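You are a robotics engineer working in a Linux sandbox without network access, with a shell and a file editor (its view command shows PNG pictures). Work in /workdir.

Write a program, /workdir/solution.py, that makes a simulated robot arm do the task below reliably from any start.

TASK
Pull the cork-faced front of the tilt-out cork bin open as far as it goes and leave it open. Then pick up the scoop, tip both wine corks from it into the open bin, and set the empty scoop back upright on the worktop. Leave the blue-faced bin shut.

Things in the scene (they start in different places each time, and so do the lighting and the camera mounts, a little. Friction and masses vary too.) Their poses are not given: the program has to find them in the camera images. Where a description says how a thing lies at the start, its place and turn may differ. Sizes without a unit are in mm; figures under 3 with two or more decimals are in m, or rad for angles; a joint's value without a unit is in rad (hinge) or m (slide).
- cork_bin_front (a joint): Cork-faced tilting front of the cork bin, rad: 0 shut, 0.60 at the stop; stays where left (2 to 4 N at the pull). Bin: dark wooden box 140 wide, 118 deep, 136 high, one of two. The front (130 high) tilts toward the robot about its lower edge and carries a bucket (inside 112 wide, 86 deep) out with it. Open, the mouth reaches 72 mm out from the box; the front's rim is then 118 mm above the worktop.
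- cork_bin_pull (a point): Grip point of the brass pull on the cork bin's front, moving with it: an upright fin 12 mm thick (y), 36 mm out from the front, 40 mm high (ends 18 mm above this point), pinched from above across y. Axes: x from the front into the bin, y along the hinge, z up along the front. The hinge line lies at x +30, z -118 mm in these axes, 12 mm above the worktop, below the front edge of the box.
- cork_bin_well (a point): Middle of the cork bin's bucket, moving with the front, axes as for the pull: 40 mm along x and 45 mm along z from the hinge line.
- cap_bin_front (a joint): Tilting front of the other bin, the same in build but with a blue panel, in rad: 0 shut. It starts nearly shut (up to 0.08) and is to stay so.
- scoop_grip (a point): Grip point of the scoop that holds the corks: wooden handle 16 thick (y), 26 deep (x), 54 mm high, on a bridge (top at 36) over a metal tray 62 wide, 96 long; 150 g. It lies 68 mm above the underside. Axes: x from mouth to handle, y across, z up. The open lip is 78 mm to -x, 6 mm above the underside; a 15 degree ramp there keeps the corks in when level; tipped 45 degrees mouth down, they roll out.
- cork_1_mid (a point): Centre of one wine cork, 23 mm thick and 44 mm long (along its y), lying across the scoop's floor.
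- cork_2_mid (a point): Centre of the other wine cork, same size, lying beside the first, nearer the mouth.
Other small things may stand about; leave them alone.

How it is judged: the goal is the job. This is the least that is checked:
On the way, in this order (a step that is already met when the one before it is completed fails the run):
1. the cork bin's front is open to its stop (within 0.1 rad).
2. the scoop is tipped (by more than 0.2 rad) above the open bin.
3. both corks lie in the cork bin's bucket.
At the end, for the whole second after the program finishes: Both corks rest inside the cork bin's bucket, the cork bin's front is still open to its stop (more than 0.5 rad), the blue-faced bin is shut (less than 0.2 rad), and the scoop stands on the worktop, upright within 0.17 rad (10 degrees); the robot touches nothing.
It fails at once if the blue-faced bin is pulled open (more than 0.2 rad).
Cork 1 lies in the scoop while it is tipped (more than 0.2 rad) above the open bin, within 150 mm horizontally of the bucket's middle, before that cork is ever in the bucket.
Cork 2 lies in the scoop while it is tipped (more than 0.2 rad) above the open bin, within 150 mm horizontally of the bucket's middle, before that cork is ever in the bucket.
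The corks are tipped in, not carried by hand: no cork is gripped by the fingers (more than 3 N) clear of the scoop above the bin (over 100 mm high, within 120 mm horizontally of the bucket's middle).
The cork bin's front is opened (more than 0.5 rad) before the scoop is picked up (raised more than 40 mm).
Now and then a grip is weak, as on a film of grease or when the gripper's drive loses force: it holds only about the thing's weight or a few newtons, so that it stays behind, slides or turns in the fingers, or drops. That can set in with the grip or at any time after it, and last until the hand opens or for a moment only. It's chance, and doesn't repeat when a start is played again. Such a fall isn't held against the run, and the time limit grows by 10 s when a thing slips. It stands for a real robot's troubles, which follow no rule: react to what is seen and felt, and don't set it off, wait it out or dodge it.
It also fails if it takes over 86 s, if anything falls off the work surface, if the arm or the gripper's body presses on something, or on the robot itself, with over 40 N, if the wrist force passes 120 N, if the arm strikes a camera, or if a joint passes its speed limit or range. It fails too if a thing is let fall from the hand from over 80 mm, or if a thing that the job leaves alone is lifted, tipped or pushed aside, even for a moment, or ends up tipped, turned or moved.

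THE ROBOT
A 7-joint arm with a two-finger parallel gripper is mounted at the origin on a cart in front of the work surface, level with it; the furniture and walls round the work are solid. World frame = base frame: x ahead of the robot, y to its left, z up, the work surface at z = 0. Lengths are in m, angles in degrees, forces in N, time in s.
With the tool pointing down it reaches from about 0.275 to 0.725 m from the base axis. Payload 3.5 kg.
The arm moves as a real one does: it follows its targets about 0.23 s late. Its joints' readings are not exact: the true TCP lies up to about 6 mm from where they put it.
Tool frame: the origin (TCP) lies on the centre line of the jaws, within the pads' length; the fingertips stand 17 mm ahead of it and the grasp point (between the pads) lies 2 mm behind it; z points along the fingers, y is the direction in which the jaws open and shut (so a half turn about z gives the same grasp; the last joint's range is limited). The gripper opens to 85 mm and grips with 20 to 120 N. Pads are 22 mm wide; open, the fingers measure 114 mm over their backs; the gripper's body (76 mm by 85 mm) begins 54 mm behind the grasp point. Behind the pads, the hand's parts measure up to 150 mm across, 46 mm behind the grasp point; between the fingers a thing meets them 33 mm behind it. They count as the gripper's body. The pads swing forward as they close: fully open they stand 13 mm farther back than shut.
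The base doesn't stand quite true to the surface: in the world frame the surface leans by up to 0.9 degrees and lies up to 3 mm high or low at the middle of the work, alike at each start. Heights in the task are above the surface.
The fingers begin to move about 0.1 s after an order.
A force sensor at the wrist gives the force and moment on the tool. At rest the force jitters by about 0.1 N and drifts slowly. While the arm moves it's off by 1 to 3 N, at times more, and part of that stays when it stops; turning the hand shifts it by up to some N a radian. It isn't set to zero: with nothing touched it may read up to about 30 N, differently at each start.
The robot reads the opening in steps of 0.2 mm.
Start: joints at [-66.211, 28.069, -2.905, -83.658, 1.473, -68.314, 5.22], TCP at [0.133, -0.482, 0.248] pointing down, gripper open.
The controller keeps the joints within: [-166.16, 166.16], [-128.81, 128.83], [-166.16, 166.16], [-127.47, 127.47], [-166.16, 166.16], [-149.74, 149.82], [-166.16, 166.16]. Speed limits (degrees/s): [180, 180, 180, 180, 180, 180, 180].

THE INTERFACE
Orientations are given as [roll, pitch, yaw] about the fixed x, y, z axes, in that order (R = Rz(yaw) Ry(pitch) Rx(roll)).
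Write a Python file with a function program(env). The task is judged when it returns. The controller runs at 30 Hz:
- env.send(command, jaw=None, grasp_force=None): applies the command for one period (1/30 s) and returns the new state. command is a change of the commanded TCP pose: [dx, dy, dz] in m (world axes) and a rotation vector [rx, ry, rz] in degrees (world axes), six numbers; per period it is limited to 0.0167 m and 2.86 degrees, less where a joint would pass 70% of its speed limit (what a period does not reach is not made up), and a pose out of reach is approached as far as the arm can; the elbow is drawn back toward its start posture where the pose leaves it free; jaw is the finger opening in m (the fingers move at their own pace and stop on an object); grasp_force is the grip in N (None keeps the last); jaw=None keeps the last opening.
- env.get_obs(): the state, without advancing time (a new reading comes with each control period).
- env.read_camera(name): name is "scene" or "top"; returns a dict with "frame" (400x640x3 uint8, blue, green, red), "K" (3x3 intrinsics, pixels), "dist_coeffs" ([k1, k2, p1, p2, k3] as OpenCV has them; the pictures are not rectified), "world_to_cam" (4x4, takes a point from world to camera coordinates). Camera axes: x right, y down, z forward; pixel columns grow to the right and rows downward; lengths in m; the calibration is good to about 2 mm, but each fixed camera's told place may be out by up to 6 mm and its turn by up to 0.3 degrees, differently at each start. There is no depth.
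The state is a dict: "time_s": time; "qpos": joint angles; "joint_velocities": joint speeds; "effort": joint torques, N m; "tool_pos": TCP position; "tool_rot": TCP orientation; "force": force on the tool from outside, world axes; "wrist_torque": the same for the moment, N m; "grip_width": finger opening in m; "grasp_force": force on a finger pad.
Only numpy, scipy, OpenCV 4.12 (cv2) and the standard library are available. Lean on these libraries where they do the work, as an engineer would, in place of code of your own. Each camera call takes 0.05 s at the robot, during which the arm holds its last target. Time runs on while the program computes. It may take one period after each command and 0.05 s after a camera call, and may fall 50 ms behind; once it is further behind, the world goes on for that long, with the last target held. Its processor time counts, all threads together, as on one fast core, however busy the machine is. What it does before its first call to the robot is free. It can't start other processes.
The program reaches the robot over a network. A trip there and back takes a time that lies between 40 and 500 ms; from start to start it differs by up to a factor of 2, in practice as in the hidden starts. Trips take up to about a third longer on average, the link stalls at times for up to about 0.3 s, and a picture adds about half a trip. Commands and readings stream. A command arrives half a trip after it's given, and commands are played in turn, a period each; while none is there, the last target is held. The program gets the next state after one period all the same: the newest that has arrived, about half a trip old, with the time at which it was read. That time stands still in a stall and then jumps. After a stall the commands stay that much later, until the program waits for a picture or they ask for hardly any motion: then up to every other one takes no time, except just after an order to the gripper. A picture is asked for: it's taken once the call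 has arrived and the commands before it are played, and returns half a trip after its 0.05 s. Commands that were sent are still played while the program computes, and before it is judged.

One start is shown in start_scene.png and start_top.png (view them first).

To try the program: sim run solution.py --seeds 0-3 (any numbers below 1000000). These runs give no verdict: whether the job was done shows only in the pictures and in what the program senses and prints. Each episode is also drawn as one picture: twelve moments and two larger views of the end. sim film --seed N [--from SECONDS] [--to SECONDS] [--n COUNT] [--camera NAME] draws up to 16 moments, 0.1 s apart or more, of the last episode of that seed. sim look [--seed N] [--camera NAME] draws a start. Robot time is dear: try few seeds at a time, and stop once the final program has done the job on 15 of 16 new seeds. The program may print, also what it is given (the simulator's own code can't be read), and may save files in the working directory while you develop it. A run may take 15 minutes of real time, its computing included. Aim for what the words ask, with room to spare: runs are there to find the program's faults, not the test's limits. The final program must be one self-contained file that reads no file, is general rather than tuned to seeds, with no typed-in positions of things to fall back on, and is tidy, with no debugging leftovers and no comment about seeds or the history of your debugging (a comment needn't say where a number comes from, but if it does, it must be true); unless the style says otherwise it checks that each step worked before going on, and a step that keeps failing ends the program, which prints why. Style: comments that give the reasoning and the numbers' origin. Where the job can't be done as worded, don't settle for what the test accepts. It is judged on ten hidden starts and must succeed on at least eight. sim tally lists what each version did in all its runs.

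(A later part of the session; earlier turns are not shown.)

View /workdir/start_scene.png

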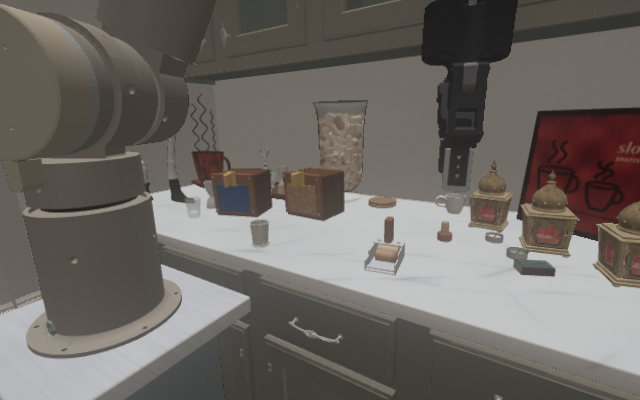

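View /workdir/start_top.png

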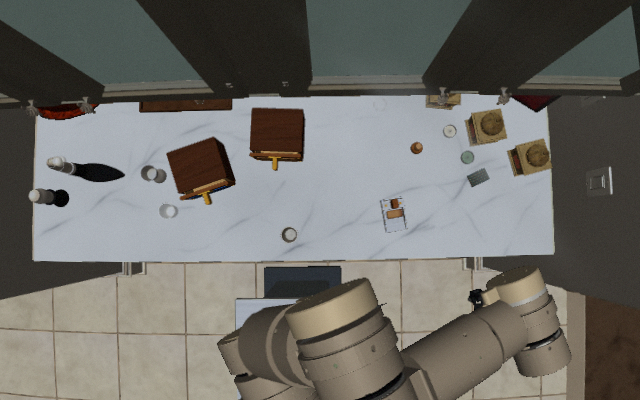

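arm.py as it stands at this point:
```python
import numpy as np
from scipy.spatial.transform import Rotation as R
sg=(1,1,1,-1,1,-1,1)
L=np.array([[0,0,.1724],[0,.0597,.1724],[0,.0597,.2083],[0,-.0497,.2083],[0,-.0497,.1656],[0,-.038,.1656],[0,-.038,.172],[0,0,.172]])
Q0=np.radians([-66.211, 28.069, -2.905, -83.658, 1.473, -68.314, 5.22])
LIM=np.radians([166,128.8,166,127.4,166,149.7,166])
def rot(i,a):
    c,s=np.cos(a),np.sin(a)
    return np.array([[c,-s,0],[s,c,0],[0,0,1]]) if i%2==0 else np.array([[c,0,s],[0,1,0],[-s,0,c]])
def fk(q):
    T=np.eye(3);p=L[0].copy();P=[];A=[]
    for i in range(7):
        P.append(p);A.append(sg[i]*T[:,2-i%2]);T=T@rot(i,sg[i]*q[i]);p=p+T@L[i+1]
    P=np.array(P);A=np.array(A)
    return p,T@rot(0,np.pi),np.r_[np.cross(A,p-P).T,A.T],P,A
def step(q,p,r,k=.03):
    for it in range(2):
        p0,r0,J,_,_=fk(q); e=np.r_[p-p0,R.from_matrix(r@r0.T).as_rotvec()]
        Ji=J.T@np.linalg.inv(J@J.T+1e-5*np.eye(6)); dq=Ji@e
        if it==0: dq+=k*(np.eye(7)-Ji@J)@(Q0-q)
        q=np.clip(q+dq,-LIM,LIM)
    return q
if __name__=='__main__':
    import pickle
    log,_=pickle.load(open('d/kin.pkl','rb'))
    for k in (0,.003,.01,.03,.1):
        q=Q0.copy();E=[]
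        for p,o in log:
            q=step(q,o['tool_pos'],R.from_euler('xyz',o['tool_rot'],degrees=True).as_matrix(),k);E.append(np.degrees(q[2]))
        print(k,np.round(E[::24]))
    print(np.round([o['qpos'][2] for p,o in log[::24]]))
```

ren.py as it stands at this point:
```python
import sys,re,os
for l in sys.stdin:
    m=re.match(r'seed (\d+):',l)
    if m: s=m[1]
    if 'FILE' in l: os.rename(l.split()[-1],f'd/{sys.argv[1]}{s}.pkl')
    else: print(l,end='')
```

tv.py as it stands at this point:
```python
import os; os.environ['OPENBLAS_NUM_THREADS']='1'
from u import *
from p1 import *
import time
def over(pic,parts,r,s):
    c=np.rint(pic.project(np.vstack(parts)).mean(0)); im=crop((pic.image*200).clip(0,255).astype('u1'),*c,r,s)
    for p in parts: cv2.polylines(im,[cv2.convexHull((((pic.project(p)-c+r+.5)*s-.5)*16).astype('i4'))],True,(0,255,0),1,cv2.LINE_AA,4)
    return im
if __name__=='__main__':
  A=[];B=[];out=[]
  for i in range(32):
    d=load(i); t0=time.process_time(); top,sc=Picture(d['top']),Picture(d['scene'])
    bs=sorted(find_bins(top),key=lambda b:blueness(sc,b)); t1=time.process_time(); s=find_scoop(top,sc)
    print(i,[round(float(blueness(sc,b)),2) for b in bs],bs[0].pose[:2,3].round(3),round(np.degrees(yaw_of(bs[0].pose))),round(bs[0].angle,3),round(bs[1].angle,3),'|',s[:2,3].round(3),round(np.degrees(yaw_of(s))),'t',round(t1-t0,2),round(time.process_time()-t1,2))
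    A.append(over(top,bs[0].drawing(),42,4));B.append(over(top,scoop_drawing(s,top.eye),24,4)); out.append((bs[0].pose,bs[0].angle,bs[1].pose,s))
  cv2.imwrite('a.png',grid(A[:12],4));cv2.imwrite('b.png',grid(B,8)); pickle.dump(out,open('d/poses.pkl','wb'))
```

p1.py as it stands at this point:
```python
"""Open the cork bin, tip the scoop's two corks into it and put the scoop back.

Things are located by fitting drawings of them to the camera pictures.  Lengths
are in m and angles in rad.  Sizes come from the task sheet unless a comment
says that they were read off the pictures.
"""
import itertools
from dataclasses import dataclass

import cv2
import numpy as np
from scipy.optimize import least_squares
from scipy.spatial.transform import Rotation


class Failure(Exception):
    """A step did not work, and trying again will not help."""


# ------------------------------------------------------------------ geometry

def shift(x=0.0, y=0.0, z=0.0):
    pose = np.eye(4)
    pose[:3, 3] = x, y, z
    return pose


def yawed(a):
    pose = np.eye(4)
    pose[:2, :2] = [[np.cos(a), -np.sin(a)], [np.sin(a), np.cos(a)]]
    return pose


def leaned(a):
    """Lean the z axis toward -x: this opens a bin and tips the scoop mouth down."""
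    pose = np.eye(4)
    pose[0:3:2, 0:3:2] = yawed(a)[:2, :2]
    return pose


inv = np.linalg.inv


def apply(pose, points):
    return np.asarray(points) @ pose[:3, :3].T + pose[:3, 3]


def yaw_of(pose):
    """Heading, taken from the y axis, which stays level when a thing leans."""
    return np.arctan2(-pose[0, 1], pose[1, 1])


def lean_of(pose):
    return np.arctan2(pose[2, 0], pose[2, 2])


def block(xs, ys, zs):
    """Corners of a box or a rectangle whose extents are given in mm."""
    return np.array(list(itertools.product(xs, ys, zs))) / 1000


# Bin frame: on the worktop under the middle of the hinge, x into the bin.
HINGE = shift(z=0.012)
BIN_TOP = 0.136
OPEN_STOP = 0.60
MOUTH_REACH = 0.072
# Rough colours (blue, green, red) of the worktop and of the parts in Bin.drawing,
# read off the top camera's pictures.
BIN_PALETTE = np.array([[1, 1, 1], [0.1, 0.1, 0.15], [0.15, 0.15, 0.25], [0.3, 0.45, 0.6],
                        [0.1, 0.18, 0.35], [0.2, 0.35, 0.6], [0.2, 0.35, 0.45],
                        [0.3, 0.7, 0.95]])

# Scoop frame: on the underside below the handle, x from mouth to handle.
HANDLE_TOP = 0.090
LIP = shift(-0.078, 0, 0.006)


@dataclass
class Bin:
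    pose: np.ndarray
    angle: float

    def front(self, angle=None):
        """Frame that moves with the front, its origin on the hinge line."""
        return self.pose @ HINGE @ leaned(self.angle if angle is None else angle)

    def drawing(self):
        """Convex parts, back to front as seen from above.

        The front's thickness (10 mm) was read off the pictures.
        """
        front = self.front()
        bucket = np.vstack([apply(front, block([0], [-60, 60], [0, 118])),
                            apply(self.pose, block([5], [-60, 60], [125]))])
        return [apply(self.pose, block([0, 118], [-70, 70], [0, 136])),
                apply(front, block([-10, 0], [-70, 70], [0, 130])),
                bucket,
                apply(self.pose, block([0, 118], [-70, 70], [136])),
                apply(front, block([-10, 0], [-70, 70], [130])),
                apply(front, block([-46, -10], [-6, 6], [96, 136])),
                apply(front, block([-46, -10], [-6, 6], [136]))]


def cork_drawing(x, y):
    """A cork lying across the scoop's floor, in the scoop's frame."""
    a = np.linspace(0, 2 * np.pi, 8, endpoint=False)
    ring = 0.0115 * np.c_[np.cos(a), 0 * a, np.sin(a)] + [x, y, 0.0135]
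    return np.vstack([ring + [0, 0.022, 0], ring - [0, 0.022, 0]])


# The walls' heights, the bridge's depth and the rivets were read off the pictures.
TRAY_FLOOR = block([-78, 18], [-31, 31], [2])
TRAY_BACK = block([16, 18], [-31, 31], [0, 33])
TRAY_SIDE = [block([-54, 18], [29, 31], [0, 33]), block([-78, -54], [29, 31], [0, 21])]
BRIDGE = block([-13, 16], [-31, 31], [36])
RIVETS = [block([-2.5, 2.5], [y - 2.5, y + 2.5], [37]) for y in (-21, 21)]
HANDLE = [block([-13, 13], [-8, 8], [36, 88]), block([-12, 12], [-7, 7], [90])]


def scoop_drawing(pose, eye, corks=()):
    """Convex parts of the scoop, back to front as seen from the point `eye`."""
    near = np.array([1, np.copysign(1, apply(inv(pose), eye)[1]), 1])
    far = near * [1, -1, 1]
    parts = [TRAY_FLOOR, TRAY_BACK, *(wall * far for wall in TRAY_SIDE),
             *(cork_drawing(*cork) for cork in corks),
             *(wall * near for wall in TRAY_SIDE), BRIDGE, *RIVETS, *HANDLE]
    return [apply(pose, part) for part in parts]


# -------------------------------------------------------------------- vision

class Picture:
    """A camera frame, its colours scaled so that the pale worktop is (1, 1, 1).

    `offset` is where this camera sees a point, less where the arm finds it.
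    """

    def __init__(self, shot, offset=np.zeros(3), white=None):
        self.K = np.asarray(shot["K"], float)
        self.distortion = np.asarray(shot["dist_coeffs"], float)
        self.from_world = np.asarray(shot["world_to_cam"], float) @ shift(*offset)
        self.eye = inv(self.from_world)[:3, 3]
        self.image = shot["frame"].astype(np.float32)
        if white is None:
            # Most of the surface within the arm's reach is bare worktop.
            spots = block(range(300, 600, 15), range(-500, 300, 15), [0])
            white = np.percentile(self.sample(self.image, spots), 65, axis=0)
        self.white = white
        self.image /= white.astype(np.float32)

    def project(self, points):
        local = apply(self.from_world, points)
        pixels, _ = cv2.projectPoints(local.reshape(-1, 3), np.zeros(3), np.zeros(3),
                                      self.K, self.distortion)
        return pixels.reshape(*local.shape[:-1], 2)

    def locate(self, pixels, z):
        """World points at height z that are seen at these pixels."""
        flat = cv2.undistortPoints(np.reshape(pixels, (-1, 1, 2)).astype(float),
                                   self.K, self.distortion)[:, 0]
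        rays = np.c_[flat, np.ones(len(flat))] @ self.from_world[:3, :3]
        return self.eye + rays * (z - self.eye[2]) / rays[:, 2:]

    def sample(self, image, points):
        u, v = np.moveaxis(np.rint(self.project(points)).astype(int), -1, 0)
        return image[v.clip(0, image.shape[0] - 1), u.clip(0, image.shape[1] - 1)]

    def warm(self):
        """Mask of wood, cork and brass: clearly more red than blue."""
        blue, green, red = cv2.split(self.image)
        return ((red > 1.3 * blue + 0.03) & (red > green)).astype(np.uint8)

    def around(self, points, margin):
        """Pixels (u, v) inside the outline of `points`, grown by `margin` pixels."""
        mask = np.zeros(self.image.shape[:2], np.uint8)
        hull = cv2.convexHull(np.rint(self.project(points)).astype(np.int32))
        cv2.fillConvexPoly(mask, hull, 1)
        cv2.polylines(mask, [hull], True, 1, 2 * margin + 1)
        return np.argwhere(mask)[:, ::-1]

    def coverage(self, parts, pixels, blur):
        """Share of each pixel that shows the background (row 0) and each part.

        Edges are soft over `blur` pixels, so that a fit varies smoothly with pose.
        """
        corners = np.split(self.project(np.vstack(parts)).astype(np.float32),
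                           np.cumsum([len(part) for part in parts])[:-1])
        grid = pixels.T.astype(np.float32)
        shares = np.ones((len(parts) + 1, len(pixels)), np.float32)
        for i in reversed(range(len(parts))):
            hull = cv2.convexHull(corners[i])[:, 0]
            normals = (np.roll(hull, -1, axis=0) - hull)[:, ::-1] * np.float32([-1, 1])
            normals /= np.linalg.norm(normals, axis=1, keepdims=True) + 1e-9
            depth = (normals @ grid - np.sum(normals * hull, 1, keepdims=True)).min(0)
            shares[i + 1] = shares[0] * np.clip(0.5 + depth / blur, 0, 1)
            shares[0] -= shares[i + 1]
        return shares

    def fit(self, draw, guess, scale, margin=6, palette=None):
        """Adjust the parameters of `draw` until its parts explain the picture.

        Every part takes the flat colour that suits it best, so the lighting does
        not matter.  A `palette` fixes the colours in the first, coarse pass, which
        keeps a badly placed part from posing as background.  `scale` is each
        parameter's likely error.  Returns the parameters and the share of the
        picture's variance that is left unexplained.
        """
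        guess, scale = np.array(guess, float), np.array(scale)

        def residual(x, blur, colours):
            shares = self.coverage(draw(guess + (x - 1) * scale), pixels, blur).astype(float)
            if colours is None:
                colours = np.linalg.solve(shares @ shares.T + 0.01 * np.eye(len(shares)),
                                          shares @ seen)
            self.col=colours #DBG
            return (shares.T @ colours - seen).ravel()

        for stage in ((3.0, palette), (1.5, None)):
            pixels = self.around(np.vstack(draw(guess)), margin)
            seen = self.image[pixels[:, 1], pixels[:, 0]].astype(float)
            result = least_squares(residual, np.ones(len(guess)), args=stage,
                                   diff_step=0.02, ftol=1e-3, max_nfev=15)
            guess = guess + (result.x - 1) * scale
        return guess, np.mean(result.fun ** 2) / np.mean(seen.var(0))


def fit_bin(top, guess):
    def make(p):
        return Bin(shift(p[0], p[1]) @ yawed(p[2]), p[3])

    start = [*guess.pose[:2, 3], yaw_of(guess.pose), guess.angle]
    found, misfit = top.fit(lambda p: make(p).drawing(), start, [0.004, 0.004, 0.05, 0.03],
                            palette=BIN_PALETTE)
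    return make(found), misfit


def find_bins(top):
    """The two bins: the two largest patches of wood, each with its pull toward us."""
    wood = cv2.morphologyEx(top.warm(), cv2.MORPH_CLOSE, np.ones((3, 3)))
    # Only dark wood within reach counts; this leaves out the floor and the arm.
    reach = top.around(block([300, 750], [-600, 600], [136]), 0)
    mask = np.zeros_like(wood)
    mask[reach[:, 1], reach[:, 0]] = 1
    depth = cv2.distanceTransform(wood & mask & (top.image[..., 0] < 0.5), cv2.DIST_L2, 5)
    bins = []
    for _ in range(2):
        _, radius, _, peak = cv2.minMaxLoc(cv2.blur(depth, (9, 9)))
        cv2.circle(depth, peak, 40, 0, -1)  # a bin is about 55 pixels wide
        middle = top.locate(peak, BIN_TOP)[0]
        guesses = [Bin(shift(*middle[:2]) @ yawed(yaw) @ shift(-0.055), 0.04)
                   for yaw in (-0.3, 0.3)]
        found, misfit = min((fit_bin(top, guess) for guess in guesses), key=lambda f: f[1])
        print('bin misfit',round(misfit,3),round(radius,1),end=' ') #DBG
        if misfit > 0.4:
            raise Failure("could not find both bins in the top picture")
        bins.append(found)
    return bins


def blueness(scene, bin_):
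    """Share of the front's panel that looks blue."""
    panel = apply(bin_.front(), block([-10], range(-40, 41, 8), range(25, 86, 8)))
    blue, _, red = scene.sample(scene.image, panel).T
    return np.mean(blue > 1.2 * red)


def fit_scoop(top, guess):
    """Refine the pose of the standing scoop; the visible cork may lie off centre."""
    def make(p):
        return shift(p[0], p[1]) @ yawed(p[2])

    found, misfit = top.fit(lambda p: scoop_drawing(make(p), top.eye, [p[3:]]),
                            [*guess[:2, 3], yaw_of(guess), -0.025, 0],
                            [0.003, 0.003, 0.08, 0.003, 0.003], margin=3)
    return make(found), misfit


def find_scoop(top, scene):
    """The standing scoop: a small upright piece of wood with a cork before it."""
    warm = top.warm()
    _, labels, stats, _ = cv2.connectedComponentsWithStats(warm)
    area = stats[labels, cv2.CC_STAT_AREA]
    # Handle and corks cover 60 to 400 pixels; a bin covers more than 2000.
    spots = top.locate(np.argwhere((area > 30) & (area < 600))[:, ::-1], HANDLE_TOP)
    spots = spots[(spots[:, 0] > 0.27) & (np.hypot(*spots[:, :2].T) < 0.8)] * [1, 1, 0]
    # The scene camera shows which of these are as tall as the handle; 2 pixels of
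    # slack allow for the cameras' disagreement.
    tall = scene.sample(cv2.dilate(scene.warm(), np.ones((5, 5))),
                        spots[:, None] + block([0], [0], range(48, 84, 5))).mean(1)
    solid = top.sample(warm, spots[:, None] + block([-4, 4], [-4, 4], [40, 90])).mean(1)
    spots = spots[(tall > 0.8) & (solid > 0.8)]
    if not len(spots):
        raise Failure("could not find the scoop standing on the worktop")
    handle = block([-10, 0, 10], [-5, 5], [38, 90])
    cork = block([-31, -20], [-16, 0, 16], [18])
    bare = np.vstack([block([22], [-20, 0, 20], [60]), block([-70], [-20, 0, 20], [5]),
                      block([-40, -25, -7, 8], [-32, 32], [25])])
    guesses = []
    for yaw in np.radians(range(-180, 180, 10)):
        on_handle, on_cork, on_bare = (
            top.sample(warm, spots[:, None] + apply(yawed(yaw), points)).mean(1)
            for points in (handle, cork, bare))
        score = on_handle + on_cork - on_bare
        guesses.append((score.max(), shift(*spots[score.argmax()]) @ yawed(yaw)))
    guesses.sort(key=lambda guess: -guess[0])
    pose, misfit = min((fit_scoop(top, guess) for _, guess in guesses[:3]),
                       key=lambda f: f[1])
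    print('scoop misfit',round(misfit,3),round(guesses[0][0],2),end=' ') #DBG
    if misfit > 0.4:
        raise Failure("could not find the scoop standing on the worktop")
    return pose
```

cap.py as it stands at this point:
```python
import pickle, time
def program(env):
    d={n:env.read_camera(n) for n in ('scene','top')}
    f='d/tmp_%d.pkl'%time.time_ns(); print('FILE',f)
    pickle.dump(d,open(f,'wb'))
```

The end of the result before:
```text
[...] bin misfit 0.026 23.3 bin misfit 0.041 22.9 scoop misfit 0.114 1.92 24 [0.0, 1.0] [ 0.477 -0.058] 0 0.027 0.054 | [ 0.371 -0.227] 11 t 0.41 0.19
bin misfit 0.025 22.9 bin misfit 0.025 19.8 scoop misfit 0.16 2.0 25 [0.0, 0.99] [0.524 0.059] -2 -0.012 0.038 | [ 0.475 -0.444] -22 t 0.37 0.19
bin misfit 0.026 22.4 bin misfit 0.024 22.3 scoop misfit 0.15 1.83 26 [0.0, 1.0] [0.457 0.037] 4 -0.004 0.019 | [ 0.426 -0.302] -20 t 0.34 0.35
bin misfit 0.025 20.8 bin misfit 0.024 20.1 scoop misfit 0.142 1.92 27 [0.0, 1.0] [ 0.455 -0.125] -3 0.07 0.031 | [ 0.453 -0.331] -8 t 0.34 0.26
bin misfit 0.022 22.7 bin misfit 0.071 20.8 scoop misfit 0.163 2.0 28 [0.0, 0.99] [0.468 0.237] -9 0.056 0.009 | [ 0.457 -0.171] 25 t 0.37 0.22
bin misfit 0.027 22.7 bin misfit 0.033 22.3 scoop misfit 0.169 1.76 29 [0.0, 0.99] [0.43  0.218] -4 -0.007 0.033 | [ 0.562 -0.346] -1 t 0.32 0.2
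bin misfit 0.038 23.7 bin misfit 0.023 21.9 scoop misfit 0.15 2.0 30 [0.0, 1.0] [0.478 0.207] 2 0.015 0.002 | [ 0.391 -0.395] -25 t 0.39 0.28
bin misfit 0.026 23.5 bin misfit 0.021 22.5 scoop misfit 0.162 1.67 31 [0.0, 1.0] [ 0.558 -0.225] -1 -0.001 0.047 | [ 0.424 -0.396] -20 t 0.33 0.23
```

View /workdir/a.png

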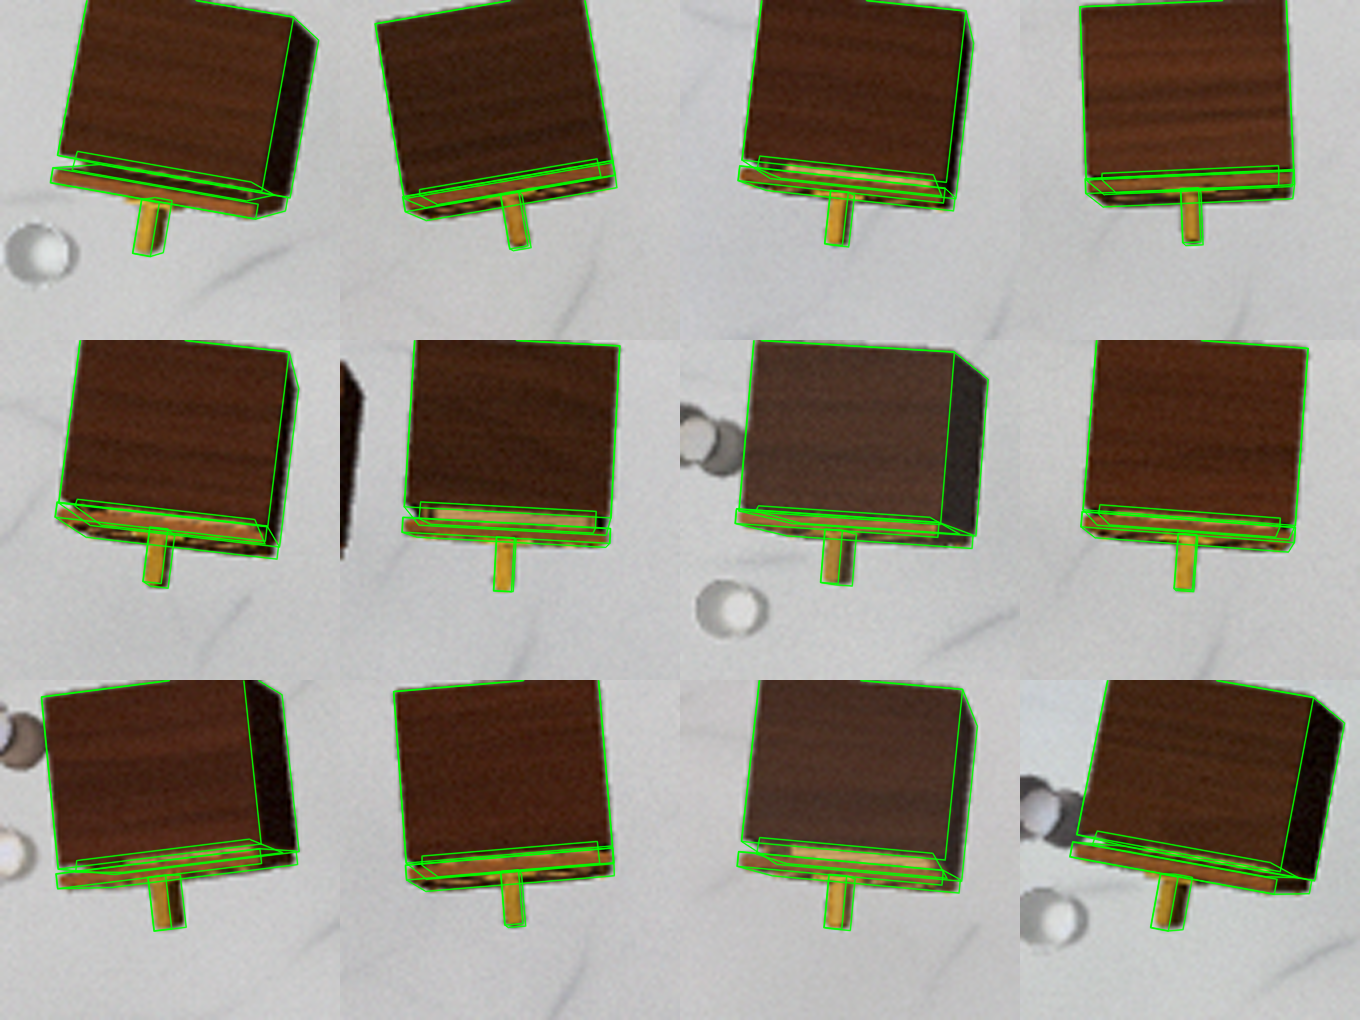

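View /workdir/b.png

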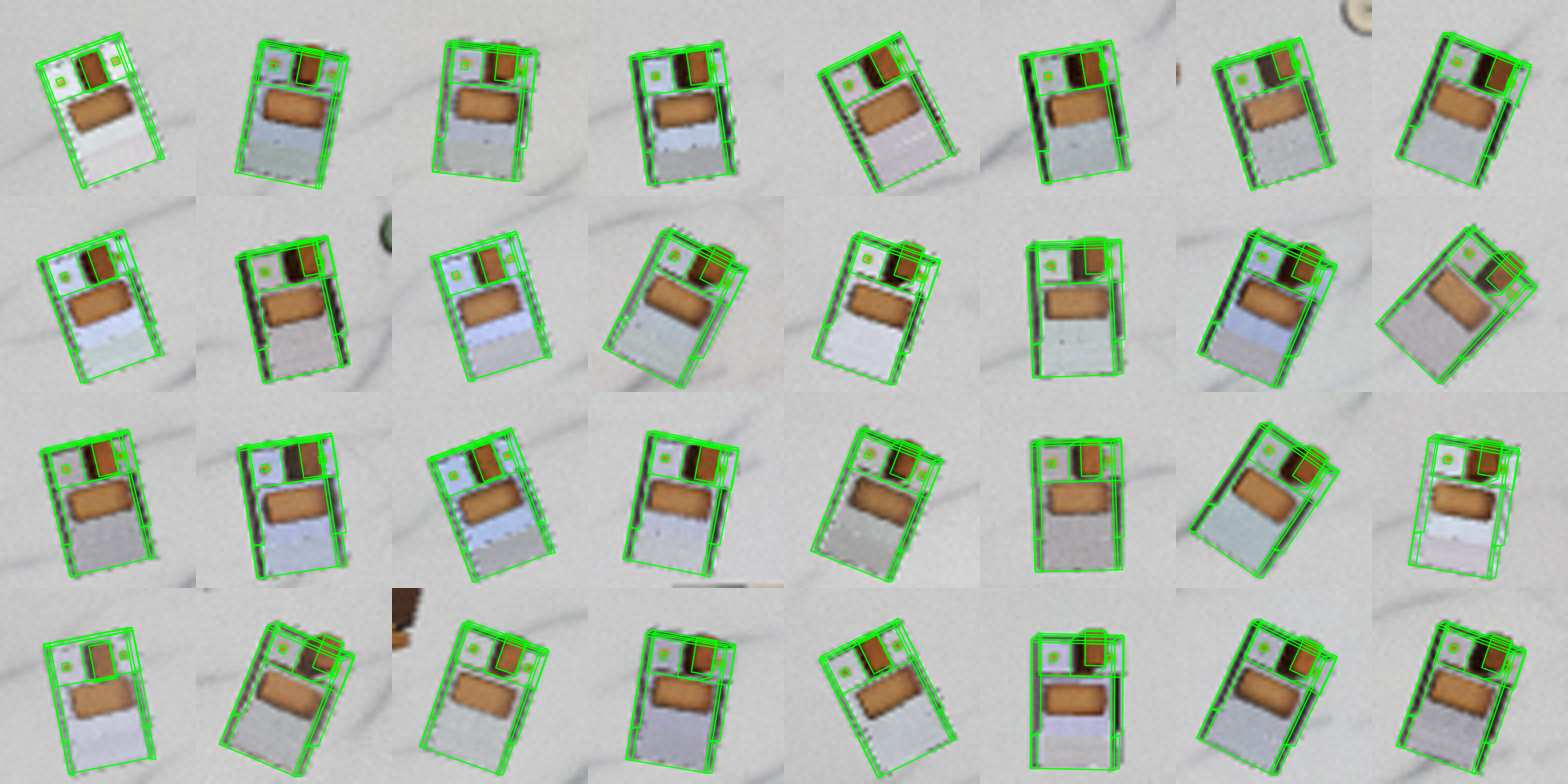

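```bash
cd /workdir; sed -i 's/@(Q0-q)/@((Q0-q)*np.array([.0013,.0076,.0128,.03,.0247,.0143,-.003]))/; s/k=.03/k=1/' arm.py
cat >> arm.py <<'E'
def clearance(q):
    p,r,J,P,A=fk(q); w=p-.344*r[:,2]; ax=-A[5]
    u=np.cross(ax,r[:,2]);v=r[:,2];a=np.linspace(0,6.28,12)[:,None]
    ring=.05*(np.cos(a)*u+np.sin(a)*v)
    pts=np.vstack([w+ax*s+ring for s in(-.045,0,.045,.09,.135)])
    sp=np.array([w+.076*ax-A[4]*s for s in (.05,.1,.15,.2,.25)]+[w+v*s for s in(.05,.1,.15,.2)])
    X=np.vstack([pts,sp]); rad=np.r_[np.zeros(len(pts)),[.055]*5,[.042]*4]
    def box(lo,hi): return (np.linalg.norm(np.maximum(0,np.maximum(np.array(lo)-X,X-np.array(hi))),axis=1)-rad).min()
    return min([box([.615,-2,.462],[2,2,2])]+[box([.58,y-.02,.52],[.63,y+.02,.6]) for y in(-.58,-.33,.33,.58)]), (X[:,2]-rad).min()
E
cat > plan.py <<'E'
from arm import *
from p1 import *
import pickle
np.set_printoptions(precision=3,suppress=True,linewidth=200)
FL=np.diag([1,-1,-1.])
def rolled(a): return yawed(-np.pi/2)@leaned(a)@yawed(np.pi/2)
def run(B,S):
    q=Q0.copy(); p,r,*_=fk(q); cur=np.eye(4);cur[:3,:3]=r@FL;cur[:3,3]=p; out={}
    def go(name,T):
        nonlocal q,cur
        rv=R.from_matrix(T[:3,:3]@cur[:3,:3].T).as_rotvec(); dp=T[:3,3]-cur[:3,3]
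        n=int(30*max(np.linalg.norm(dp)/.15,np.linalg.norm(rv)/.6,.3))
        for s in np.linspace(0,1,n+1)[1:]:
            q0=q;q=step(q,cur[:3,3]+s*dp,R.from_rotvec(rv*s).as_matrix()@cur[:3,:3])
            out.setdefault(name,[]).append(np.r_[clearance(q),np.degrees(LIM-abs(q))[[3,4,6]],np.degrees(abs(q[5])),-np.degrees(abs(q-q0).max())*30])
        cur=T
    look=shift(.47,-.3,.21)@leaned(.55); go('look',look)
    def need(x,lim=.44): return np.arcsin(np.clip((x-lim)/.344,0,1))
    b=Bin(B,0);g0=apply(b.front(0),[-.034,0,.12]);g1=apply(b.front(.6),[-.034,0,.12])
    l0=need(g0[0]); l1=np.clip(np.arcsin((g1[0]-np.sqrt(.35**2-g1[1]**2))/.344),0,.4)
    y=yawed(yaw_of(B))
    go('pull',shift(*g0[:2],.2)@y@leaned(l0));go('pull',shift(*g0)@y@leaned(l0));go('pull',shift(*g1)@y@leaned(l1));go('pull',shift(*g1[:2],.2)@y@leaned(l1))
    go('look',look)
    pre=need(S[0,3],.43); G=shift(z=.068)@leaned(pre)
    go('pick',shift(z=.13)@S@G);go('pick',S@G);go('pick',shift(z=.175)@S@G)
    lip=B@shift(-.036,.02,.155); roll=min(.25,need(lip[0,3],.43)); yaw=np.pi/2+yaw_of(B)
    if lip[0,3]>.46: yaw=min(yaw,np.radians(85))
    P=lambda a:shift(*lip[:3,3])@yawed(yaw)@rolled(roll)@leaned(a)@inv(LIP)@G
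    go('carry',shift(z=.026)@P(0))
    for a in np.linspace(0,.87,6): go('pour',P(a))
    go('back',shift(z=.026)@P(0));go('back',shift(z=.175)@S@G);go('back',S@G)
    return {k:np.min(v,0) for k,v in out.items()}
C=[(a[0],a[3]) for a in pickle.load(open('d/poses.pkl','rb'))][::2]
for b in[(.56,-.225,.17),(.56,-.225,-.17),(.56,.2,.17),(.41,.256,.17),(.43,0,.17),(.43,0,-.17),(.43,.22,-.17)]:
  for s in[(.58,-.42,.3),(.56,-.42,-.7),(.36,-.38,-.7)]: C.append((shift(*b[:2])@yawed(b[2]),shift(*s[:2])@yawed(s[2])))
for B,S in C:
    o=run(B,S); print(B[:2,3],S[:2,3],np.array([v[0] for v in o.values()]),np.min(list(o.values()),0)[1:].round(2),min(o,key=lambda k:o[k][2]),min(o,key=lambda k:o[k][4]))
E
python3 plan.py
```

```text
[0.439 0.187] [ 0.409 -0.186] [0.17  0.171 0.168 0.311 0.29  0.291] [   -0.29     0.       0.       0.      90.13 -6839.39] look look
[0.499 0.036] [ 0.458 -0.35 ] [0.316 0.17  0.181 0.169 0.239 0.174] [   -0.33     0.       0.       0.      67.97 -7311.97] look look
[0.537 0.056] [ 0.538 -0.309] [0.215 0.17  0.118 0.171 0.394 0.107] [   -0.32     0.       0.       0.      17.73 -9960.  ] look look
[0.444 0.219] [ 0.581 -0.404] [ 0.1    0.171 -0.042  0.159  0.271  0.   ] [   -0.33     0.       0.       0.       3.79 -9960.  ] look look
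[0.412 0.256] [ 0.417 -0.287] [0.179 0.171 0.136 0.315 0.314 0.29 ] [   -0.28     0.       0.       0.      96.55 -7829.1 ] look look
[0.538 0.089] [ 0.405 -0.266] [ 0.098 -0.028  0.092  0.213  0.212  0.211] [   -0.23     0.       0.       0.      35.78 -6953.62] look look
[ 0.498 -0.162] [ 0.492 -0.377] [0.252 0.17  0.134 0.067 0.457 0.46 ] [   -0.32     0.       0.       0.      56.17 -9960.  ] look look
[ 0.448 -0.101] [ 0.441 -0.428] [0.225 0.17  0.053 0.03  0.327 0.188] [   -0.33     0.       0.       0.      90.15 -9744.91] look look
[ 0.561 -0.025] [ 0.438 -0.309] [0.108 0.144 0.053 0.324 0.219 0.224] [   -0.32     0.       0.       0.      12.69 -9960.  ] look look
[ 0.524 -0.039] [ 0.421 -0.24 ] [0.316 0.17  0.168 0.333 0.241 0.242] [   -0.27     0.       0.       0.      89.23 -6839.39] look look
[ 0.505 -0.091] [ 0.473 -0.287] [0.316 0.17  0.076 0.077 0.258 0.079] [   -0.31     0.       0.       0.      28.11 -9960.  ] look look
[ 0.478 -0.053] [ 0.386 -0.441] [0.316 0.17  0.17  0.346 0.225 0.229] [   -0.34     0.       0.       0.      13.14 -6902.29] look look
[ 0.477 -0.058] [ 0.371 -0.227] [0.189 0.17  0.148 0.307 0.314 0.309] [   -0.33     0.       0.       0.      94.78 -6839.39] look look
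[0.457 0.037] [ 0.426 -0.302] [0.316 0.191 0.181 0.367 0.331 0.332] [   -0.28     0.       0.       0.      96.55 -6839.39] look look
[0.468 0.237] [ 0.457 -0.171] [0.195 0.171 0.224 0.305 0.273 0.277] [   -0.29     0.       0.       0.      94.37 -6839.39] look look
[0.478 0.207] [ 0.391 -0.395] [0.307 0.171 0.13  0.057 0.279 0.244] [   -0.3      0.       0.       0.      25.94 -8006.62] look look
[ 0.56  -0.225] [ 0.58 -0.42] [0.256 0.17  0.    0.183 0.157 0.068] [   -0.35     0.       0.       0.       3.58 -9960.  ] look look
[ 0.56  -0.225] [ 0.56 -0.42] [ 0.256  0.17   0.015 -0.02   0.238 -0.042] [   -0.32     0.       0.       0.       0.12 -9960.  ] look look
[ 0.56  -0.225] [ 0.36 -0.38] [0.256 0.17  0.239 0.335 0.247 0.251] [   -0.3      0.       0.       0.      96.55 -6839.39] look look
[ 0.56  -0.225] [ 0.58 -0.42] [ 0.263  0.21   0.    -0.023  0.074 -0.055] [   -0.33     0.       0.       0.      17.16 -9960.  ] look look
[ 0.56  -0.225] [ 0.56 -0.42] [ 0.263  0.21   0.051 -0.005  0.176  0.071] [   -0.35     0.       0.       0.       8.55 -9960.  ] look look
[ 0.56  -0.225] [ 0.36 -0.38] [0.263 0.21  0.239 0.334 0.241 0.246] [   -0.33     0.       0.       0.      96.55 -6839.39] look look
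[0.56 0.2 ] [ 0.58 -0.42] [0.    0.17  0.    0.171 0.184 0.076] [   -0.32     0.       0.       0.       1.09 -9960.  ] look look
[0.56 0.2 ] [ 0.56 -0.42] [ 0.     0.17   0.012 -0.055 -0.012 -0.033] [   -0.35     0.       0.       0.       1.11 -9960.  ] look look
[0.56 0.2 ] [ 0.36 -0.38] [0.    0.17  0.236 0.337 0.337 0.336] [   -0.23     0.       0.       0.      91.17 -9960.  ] look look
[0.41  0.256] [ 0.58 -0.42] [ 0.118  0.171  0.082 -0.055  0.297  0.036] [   -0.32     0.       0.       0.       6.94 -9960.  ] look look
[0.41  0.256] [ 0.56 -0.42] [0.118 0.171 0.179 0.    0.325 0.198] [   -0.33     0.       0.       0.      12.67 -9960.  ] look look
[0.41  0.256] [ 0.36 -0.38] [0.118 0.171 0.146 0.327 0.312 0.311] [   -0.31     0.       0.       0.      88.87 -6839.39] look look
[0.43 0.  ] [ 0.58 -0.42] [ 0.187  0.17  -0.042  0.199  0.199  0.065] [   -0.33     0.       0.       0.       1.96 -9960.  ] look look
[0.43 0.  ] [ 0.56 -0.42] [ 0.187  0.17  -0.05   0.225  0.303  0.   ] [   -0.28     0.       0.       0.       9.62 -9960.  ] look look
[0.43 0.  ] [ 0.36 -0.38] [0.187 0.17  0.124 0.33  0.309 0.244] [   -0.31     0.       0.       0.      15.75 -9960.  ] look look
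[0.43 0.  ] [ 0.58 -0.42] [ 0.238  0.17   0.12   0.17   0.288 -0.042] [   -0.32     0.       0.       0.       2.92 -9960.  ] look look
[0.43 0.  ] [ 0.56 -0.42] [ 0.238  0.17  -0.046  0.142  0.323  0.027] [   -0.32     0.       0.       0.       0.62 -9960.  ] look look
[0.43 0.  ] [ 0.36 -0.38] [0.238 0.17  0.239 0.372 0.327 0.329] [   -0.3      0.       0.       0.      96.55 -6839.39] look look
[0.43 0.22] [ 0.58 -0.42] [ 0.116  0.171 -0.042  0.082  0.261 -0.041] [   -0.32     0.       0.       0.       8.99 -9960.  ] look look
[0.43 0.22] [ 0.56 -0.42] [ 0.116  0.171  0.041  0.013  0.276 -0.013] [   -0.39     0.       0.       0.       8.92 -9960.  ] look look
[0.43 0.22] [ 0.36 -0.38] [0.116 0.171 0.146 0.372 0.304 0.307] [   -0.29     0.       0.       0.      88.84 -6839.39] look look
```

```bash
cd /workdir; sed -i 's/as_matrix()@cur\[:3,:3\])/as_matrix()@cur[:3,:3]@FL)/' plan.py; python3 plan.py
```

```text
[0.439 0.187] [ 0.409 -0.186] [0.159 0.145 0.109 0.096 0.096 0.097] [  0.17   5.34 107.72  47.77  22.89 -68.6 ] look pour
[0.499 0.036] [ 0.458 -0.35 ] [0.159 0.118 0.053 0.061 0.093 0.047] [  0.17   7.68 114.7   34.2   21.09 -72.22] pull pour
[0.537 0.056] [ 0.538 -0.309] [0.159 0.115 0.037 0.05  0.078 0.028] [  0.16   9.1  107.24  20.93  13.17 -73.59] pull pour
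[0.444 0.219] [ 0.581 -0.404] [0.158 0.14  0.033 0.03  0.089 0.026] [  0.16   3.88  97.15  22.12  18.41 -70.92] look pour
[0.412 0.256] [ 0.417 -0.287] [0.157 0.149 0.085 0.089 0.115 0.079] [  0.17   2.55 112.04  47.52  19.13 -64.2 ] look pour
[0.538 0.089] [ 0.405 -0.266] [0.159 0.113 0.1   0.103 0.091 0.092] [  0.17   9.42 111.78  33.58  11.55 -72.96] pull pour
[ 0.498 -0.162] [ 0.492 -0.377] [0.16  0.095 0.038 0.048 0.052 0.034] [  0.17   5.5  128.82  36.17  16.47 -77.76] pull pour
[ 0.448 -0.101] [ 0.441 -0.428] [0.158 0.136 0.023 0.028 0.018 0.023] [  0.17   6.02 131.18  34.91  28.22 -67.18] pull pour
[ 0.561 -0.025] [ 0.438 -0.309] [0.159 0.11  0.072 0.074 0.069 0.066] [  0.17   7.28 119.78  29.91   9.03 -68.75] pull pour
[ 0.524 -0.039] [ 0.421 -0.24 ] [0.159 0.119 0.09  0.093 0.088 0.082] [  0.17   7.46 119.65  32.5   16.46 -63.65] pull pour
[ 0.505 -0.091] [ 0.473 -0.287] [0.159 0.112 0.067 0.074 0.046 0.046] [  0.17   6.25 124.8   33.36  19.42 -77.4 ] pull pour
[ 0.478 -0.053] [ 0.386 -0.441] [0.158 0.125 0.071 0.067 0.054 0.055] [  0.17   6.26 130.34  37.78  25.31 -57.72] pull pour
[ 0.477 -0.058] [ 0.371 -0.227] [0.158 0.124 0.133 0.13  0.056 0.063] [  0.17   6.34 128.26  37.36  25.33 -52.58] pull pour
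[0.457 0.037] [ 0.426 -0.302] [0.158 0.136 0.071 0.077 0.062 0.063] [  0.17   6.18 124.98  39.34  29.2  -72.42] pull pour
[0.468 0.237] [ 0.457 -0.171] [0.16  0.111 0.088 0.077 0.077 0.077] [  0.17   0.   102.51  45.87  12.69 -75.35] look pour
[0.478 0.207] [ 0.391 -0.395] [0.158 0.11  0.061 0.065 0.076 0.06 ] [  0.17   5.04 115.67  48.66  13.04 -78.68] look pour
[ 0.56  -0.225] [ 0.58 -0.42] [0.158 0.072 0.041 0.039 0.041 0.037] [  0.16  16.75 134.96  35.04  22.73 -64.88] pull pour
[ 0.56  -0.225] [ 0.56 -0.42] [0.158 0.072 0.031 0.04  0.041 0.03 ] [  0.16  16.75 134.84  34.52  22.73 -64.88] pull pour
[ 0.56  -0.225] [ 0.36 -0.38] [0.158 0.072 0.09  0.092 0.047 0.047] [  0.17  16.75 134.96  33.98  22.73 -64.88] pull pour
[ 0.56  -0.225] [ 0.58 -0.42] [0.162 0.078 0.041 0.037 0.047 0.034] [  0.16  10.61 131.2   35.44  10.57 -96.53] pull pour
[ 0.56  -0.225] [ 0.56 -0.42] [0.162 0.078 0.032 0.04  0.048 0.03 ] [  0.16  10.61 130.91  35.11  10.57 -96.53] pull pour
[ 0.56  -0.225] [ 0.36 -0.38] [0.162 0.078 0.091 0.092 0.054 0.054] [  0.17  10.61 132.32  34.96  10.57 -96.53] pull pour
[0.56 0.2 ] [ 0.58 -0.42] [0.158 0.109 0.04  0.032 0.052 0.027] [  0.16   9.06  98.83  15.62   6.14 -80.82] look pour
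[0.56 0.2 ] [ 0.56 -0.42] [0.158 0.109 0.028 0.04  0.053 0.029] [  0.16   9.06  99.36  17.66   6.14 -82.21] look pour
[0.56 0.2 ] [ 0.36 -0.38] [0.158 0.109 0.088 0.086 0.086 0.085] [  0.17   9.06 108.88  37.73   6.14 -81.92] look pour
[0.41  0.256] [ 0.58 -0.42] [0.157 0.151 0.04  0.035 0.069 0.031] [  0.16   3.34 103.09  24.9   19.78 -60.88] look pour
[0.41  0.256] [ 0.56 -0.42] [0.157 0.151 0.026 0.039 0.067 0.028] [  0.16   3.34 103.87  27.22  19.78 -60.43] look pour
[0.41  0.256] [ 0.36 -0.38] [0.157 0.151 0.087 0.092 0.103 0.087] [  0.17   3.34 114.84  47.01  19.78 -58.77] look pour
[0.43 0.  ] [ 0.58 -0.42] [0.157 0.165 0.04  0.038 0.049 0.036] [  0.16   3.47 124.41  30.49  29.97 -50.13] pull pour
[0.43 0.  ] [ 0.56 -0.42] [0.157 0.165 0.027 0.039 0.048 0.028] [  0.16   3.47 124.72  30.32  27.42 -60.14] pull pour
[0.43 0.  ] [ 0.36 -0.38] [0.157 0.165 0.088 0.092 0.061 0.063] [  0.17   3.47 129.39  33.49  29.97 -59.14] pull pour
[0.43 0.  ] [ 0.58 -0.42] [0.158 0.165 0.04  0.036 0.122 0.033] [  0.16   4.51 112.35  23.67  30.34 -58.1 ] pull pour
[0.43 0.  ] [ 0.56 -0.42] [0.158 0.165 0.028 0.04  0.12  0.029] [  0.16   4.51 112.8   24.96  27.29 -60.36] pull pour
[0.43 0.  ] [ 0.36 -0.38] [0.158 0.165 0.088 0.092 0.131 0.087] [  0.17   4.51 119.57  37.59  30.34 -58.04] pull pour
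[0.43 0.22] [ 0.58 -0.42] [0.159 0.151 0.04  0.034 0.13  0.029] [  0.16   2.58  89.19  15.13  21.03 -77.62] look pour
[0.43 0.22] [ 0.56 -0.42] [0.159 0.151 0.028 0.04  0.131 0.03 ] [  0.16   2.58  90.24  18.98  21.03 -76.97] look pour
[0.43 0.22] [ 0.36 -0.38] [0.159 0.151 0.088 0.092 0.104 0.087] [  0.17   2.58 105.88  49.83  21.03 -73.9 ] look pour
```

```bash
cd /workdir; python3 - <<'E'
s=open('p1.py').read()
s=s.replace("inv = np.linalg.inv\n",'''def rolled(a):
    """Lean the z axis toward +y."""
    return yawed(-np.pi / 2) @ leaned(a) @ yawed(np.pi / 2)


inv = np.linalg.inv
''')
s=s.replace("block([-10, 0]","block([-9, 0]").replace("[-46, -10]","[-45, -9]").replace("(10 mm)","(9 mm)")
open('p1.py','w').write(s)
E
cat > p2.py <<'E'


def camera_offset(picture, before, hand):
    """Where a camera sees the shut fingertips, less where the arm says they are.

    Only the part across the line of sight can be seen, so only that is returned.
    """
    across = picture.from_world[:2, :3]
    tips = apply(hand, block([-11, 11], [-13, 13], [-17, 40]))
    pixels = picture.around(apply(hand, block([-11, 11], [-13, 13], [-17, -5])), 6)
    u, v = pixels.T
    change = np.abs(picture.image[v, u] - before.image[v, u]).sum(1)
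    covered = np.clip(change / (0.6 * before.image[v, u].sum(1)), 0, 1)

    def residual(p, blur):
        # The knuckles, which begin 20 mm behind the TCP, are not in the drawing.
        knuckles = apply(hand, block([-15, 15], [-70, 70], [18, 70]))
        _, finger, hidden = picture.coverage([tips + p @ across, knuckles + p @ across],
                                             pixels, blur)
        return finger - covered * (1 - hidden)

    steps = np.arange(-0.015, 0.016, 0.003)
    start = min(itertools.product(steps, steps),
                key=lambda p: np.sum(residual(np.array(p), 2.0) ** 2))
    result = least_squares(lambda x: residual(start + (x - 1) * 0.003, 1.5), [1, 1],
                           diff_step=0.02)
    return (start + (result.x - 1) * 0.003) @ across, np.mean(result.fun ** 2)


# -------------------------------------------------------------------- motion

PERIOD = 1 / 30
WRIST_LENGTH = 0.344
TRAVEL_HEIGHT = 0.21


class Arm:
    def __init__(self, env):
        self.env = env
        self.state = env.get_obs()
        self.target = self.hand

    @property
    def hand(self):
        pose = shift(*self.state["tool_pos"])
        tool = Rotation.from_euler("xyz", self.state["tool_rot"], degrees=True)
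        pose[:3, :3] = tool.as_matrix() * [1, -1, -1]
        return pose

    def step(self, pose=None, **gripper):
        pose = self.target if pose is None else pose
        move, turn = difference(self.target, pose)
        self.state = self.env.send(np.r_[move, np.degrees(turn)], **gripper)
        self.target = pose

    def wait(self, seconds):
        forces = []
        for _ in range(round(seconds / PERIOD)):
            self.step()
            forces.append(self.state["force"])
        return np.mean(forces, axis=0)

    def follow(self, path, seconds, stop=None):
        for t in np.linspace(0, 1, int(seconds / PERIOD) + 2)[1:]:
            self.step(path(t * t * (3 - 2 * t)))
            if stop and stop():
                return False
        return True

    def move(self, goal, speed=0.25, turn_rate=0.7, stop=None):
        start = self.target
        move, turn = difference(start, goal)
        radii = [min(np.hypot(*end[:2, 3]), 0.42) for end in (start, goal)]

        def path(s):
            pose = shift(*(start[:3, 3] + s * move))
            pose[:2, 3] *= max(1, np.interp(s, [0, 1], radii) / np.hypot(*pose[:2, 3]))
            pose[:3, :3] = Rotation.from_rotvec(s * turn).as_matrix() @ start[:3, :3]
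            return pose

        seconds = max(np.linalg.norm(move) / speed, np.linalg.norm(turn) / turn_rate)
        return self.follow(path, seconds + 0.2, stop)

    def settle(self):
        for _ in range(45):
            self.step()
            move, turn = difference(self.hand, self.target)
            if np.linalg.norm(move) < 0.003 and np.abs(self.state["joint_velocities"]).max() < 1:
                return True
        return False

    def reach(self, goal, **pace):
        for _ in range(3):
            self.move(goal, **pace)
            if self.settle():
                return
            print('resync',difference(self.hand,self.target))
            self.target = self.hand
        raise Failure("the arm could not reach a pose")

    def jaws(self, width, force=None):
        self.step(jaw=width, grasp_force=force)
        self.wait(1.0)


def difference(start, goal):
    return (goal[:3, 3] - start[:3, 3],
            Rotation.from_matrix(goal[:3, :3] @ start[:3, :3].T).as_rotvec())


def cabinet_lean(p):
    limit = 0.45 + 0.11 * min(p[1], 0)
    return np.arcsin(np.clip((p[0] - limit) / WRIST_LENGTH, 0, 0.48))


def program(env):
    np.set_printoptions(precision=4,suppress=True)
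    arm = Arm(env)
    rest = shift(*arm.hand[:3, 3]) @ yawed(-0.5)
    first = {n: env.read_camera(n) for n in ("top", "scene")}
    def shots(): return {n: env.read_camera(n) for n in ("top", "scene")}
    arm.step(jaw=0.0, grasp_force=20)
    arm.reach(shift(.47,-.32,.21) @ leaned(.6))
    pics={}
    for n,sh in shots().items():
        b=Picture(first[n]); off,m=camera_offset(Picture(sh,white=b.white),b,arm.hand); print(n,off,m)
        pics[n]=Picture(first[n],off)
    top,scene=pics['top'],pics['scene']
    b=min(find_bins(top),key=lambda b:blueness(scene,b)); S=find_scoop(top,scene)
    arm.step(jaw=0.04)
    g=lambda a: apply(b.front(a),[-.034,0,.12])
    l0=cabinet_lean(g(0)); g1=g(.6)
    l1=np.clip(np.arcsin((g1[0]-np.sqrt(.35**2-g1[1]**2))/.344),0,.4)
    P=lambda a: shift(*g(a))@yawed(yaw_of(b.pose))@leaned(np.interp(a,[b.angle,.6],[l0,l1]))@shift(z=-.002)
    arm.move(shift(z=.06)@P(b.angle)); arm.reach(P(b.angle),speed=.08)
    f0=arm.wait(.2); shots()
    arm.jaws(0,20); shots(); print('grip',arm.state['grip_width'],arm.state['grasp_force'],arm.wait(.2)-f0)
    arm.follow(lambda s:P(b.angle+s*(.63-b.angle)),3.5,stop=lambda:np.linalg.norm(arm.state['force']-f0)>40)
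    print('end',arm.wait(.7)-f0); shots()
    arm.jaws(.035)
    arm.move(shift(*b.front(.6)[:3,2]*.045)@arm.target,speed=.1)
    arm.move(shift(z=.2-arm.target[2,3])@arm.target)
    arm.reach(rest,speed=.3); sh=shots()
    print(fit_bin(Picture(sh['top']),Bin(b.pose,.6))[0].angle)
    G=shift(z=.066)@leaned(cabinet_lean(S[:3,3]))@shift(z=-.002)
    arm.step(jaw=.045)
    arm.move(shift(z=.13)@S@G); arm.reach(S@G,speed=.12); shots()
    arm.jaws(0,80); shots()
    arm.reach(shift(z=.03)@S@G,speed=.1); shots()
    arm.reach(shift(z=.175)@S@G,speed=.12); shots()
    lip=apply(b.pose,[-.036,.02,.155]); roll=min(.25,cabinet_lean(lip)); yaw=min(np.pi/2+yaw_of(b.pose),1.53)
    P=lambda a:shift(*lip)@yawed(yaw)@rolled(roll)@leaned(a)@inv(LIP)@G
    arm.reach(shift(z=.026)@P(0),speed=.15,turn_rate=.6); shots()
    arm.move(P(0),speed=.08)
    arm.follow(lambda s:P(.87*s),3.5); arm.wait(1); shots()
    arm.follow(lambda s:shift(z=.026*s)@P(.87*(1-s)),1.5)
    arm.move(shift(z=.175)@S@G); arm.reach(shift(z=.03)@S@G,speed=.15); shots()
    arm.reach(S@G,speed=.04); arm.jaws(.045); arm.move(shift(z=.13)@S@G,speed=.15); arm.reach(rest); shots()
E
cat > harness.py <<'E'

_program = program
def program(env):
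    import pickle, time, traceback
    log=[];shots=[]
    class W:
        get_obs=staticmethod(env.get_obs)
        def send(s,c,**k):
            o=env.send(c,**k); log.append((c,k,o)); return o
        def read_camera(s,n):
            d=env.read_camera(n); shots.append((n,d,env.get_obs())); return d
    try: _program(W())
    except Exception: print(traceback.format_exc())
    finally:
        f='d/tmp_%d.pkl'%time.time_ns(); print('\nFILE',f); pickle.dump((log,shots),open(f,'wb'))
E
cat p1.py p2.py harness.py > dev.py; time sim run dev.py --seeds 5-6 | python3 ren.py r
```

```text
seed 5: ran (65.07 s, 0.77 s of it while the program computed)
  peaks (forces smoothed over 0.04 s; joint_speed as a share of its limit): {'wrist_N': 32.06, 'joint_speed': 0.48}
  printed:
    resync (array([ 0.0011,  0.0002, -0.0003]), array([0.0007, 0.0004, 0.0018]))
    resync (array([ 0.,  0., -0.]), array([ 0.    , -0.    ,  0.0001]))
    top [-0.0052  0.006  -0.0004] 0.007331462
    scene [-0.0044  0.0079  0.0031] 0.03970683
    bin misfit 0.027 22.8 bin misfit 0.042 22.4 scoop misfit 0.111 1.93 grip 0.011786 26.13664984703064 [-2.1226 12.065  11.2692]
    end [-2.5951 16.0698 19.5449]
    resync (array([ 0., -0., -0.]), array([-0.    , -0.    ,  0.0001]))
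    resync (array([-0.,  0.,  0.]), array([ 0.,  0., -0.]))
    0.584077031335543
    resync (array([-0., -0.,  0.]), array([-0.    , -0.0001, -0.0001]))
    resync (array([-0.,  0., -0.]), array([0., 0., 0.]))
    resync (array([ 0., -0., -0.]), array([-0.0001, -0.0001,  0.0001]))
    
seed 6: ran (73.78 s, 0.77 s of it while the program computed)
  peaks (forces smoothed over 0.04 s; joint_speed as a share of its limit): {'wrist_N': 20.96, 'joint_speed': 0.49}
  printed:
    resync (array([ 0.0011,  0.0002, -0.0003]), array([0.0007, 0.0003, 0.0019]))
    resync (array([ 0.,  0., -0.]), array([0., 0., 0.]))
    top [-0.0056  0.0038 -0.0003] 0.009500418
    scene [-0.0043  0.0103  0.009 ] 0.048272904
    bin misfit 0.061 21.9 bin misfit 0.025 21.8 scoop misfit 0.127 1.83 grip 0.011786 23.164066672325134 [ 0.1785 11.9512  1.0816]
    end [-0.1324  8.262  10.6291]
    resync (array([-0.0164, -0.0528,  0.0024]), array([-0., -0.,  0.]))
    resync (array([ 0., -0., -0.]), array([-0.0001, -0.0001, -0.    ]))
    0.5878665219785566
    resync (array([-0.    ,  0.    ,  0.0001]), array([-0.0001,  0.0001,  0.    ]))
    resync (array([-0., -0., -0.]), array([-0.,  0.,  0.]))
    resync (array([ 0.,  0., -0.]), array([ 0., -0.,  0.]))
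    resync (array([ 0.    , -0.0001, -0.    ]), array([-0.0001, -0.    ,  0.    ]))
    
seed 5 drawn, picture: /workdir/pics/film_35_5.png
seed 6 drawn, picture: /workdir/pics/film_35_6.png
2 run

real	1m52.872s
user	0m0.065s
sys	0m0.007s
```

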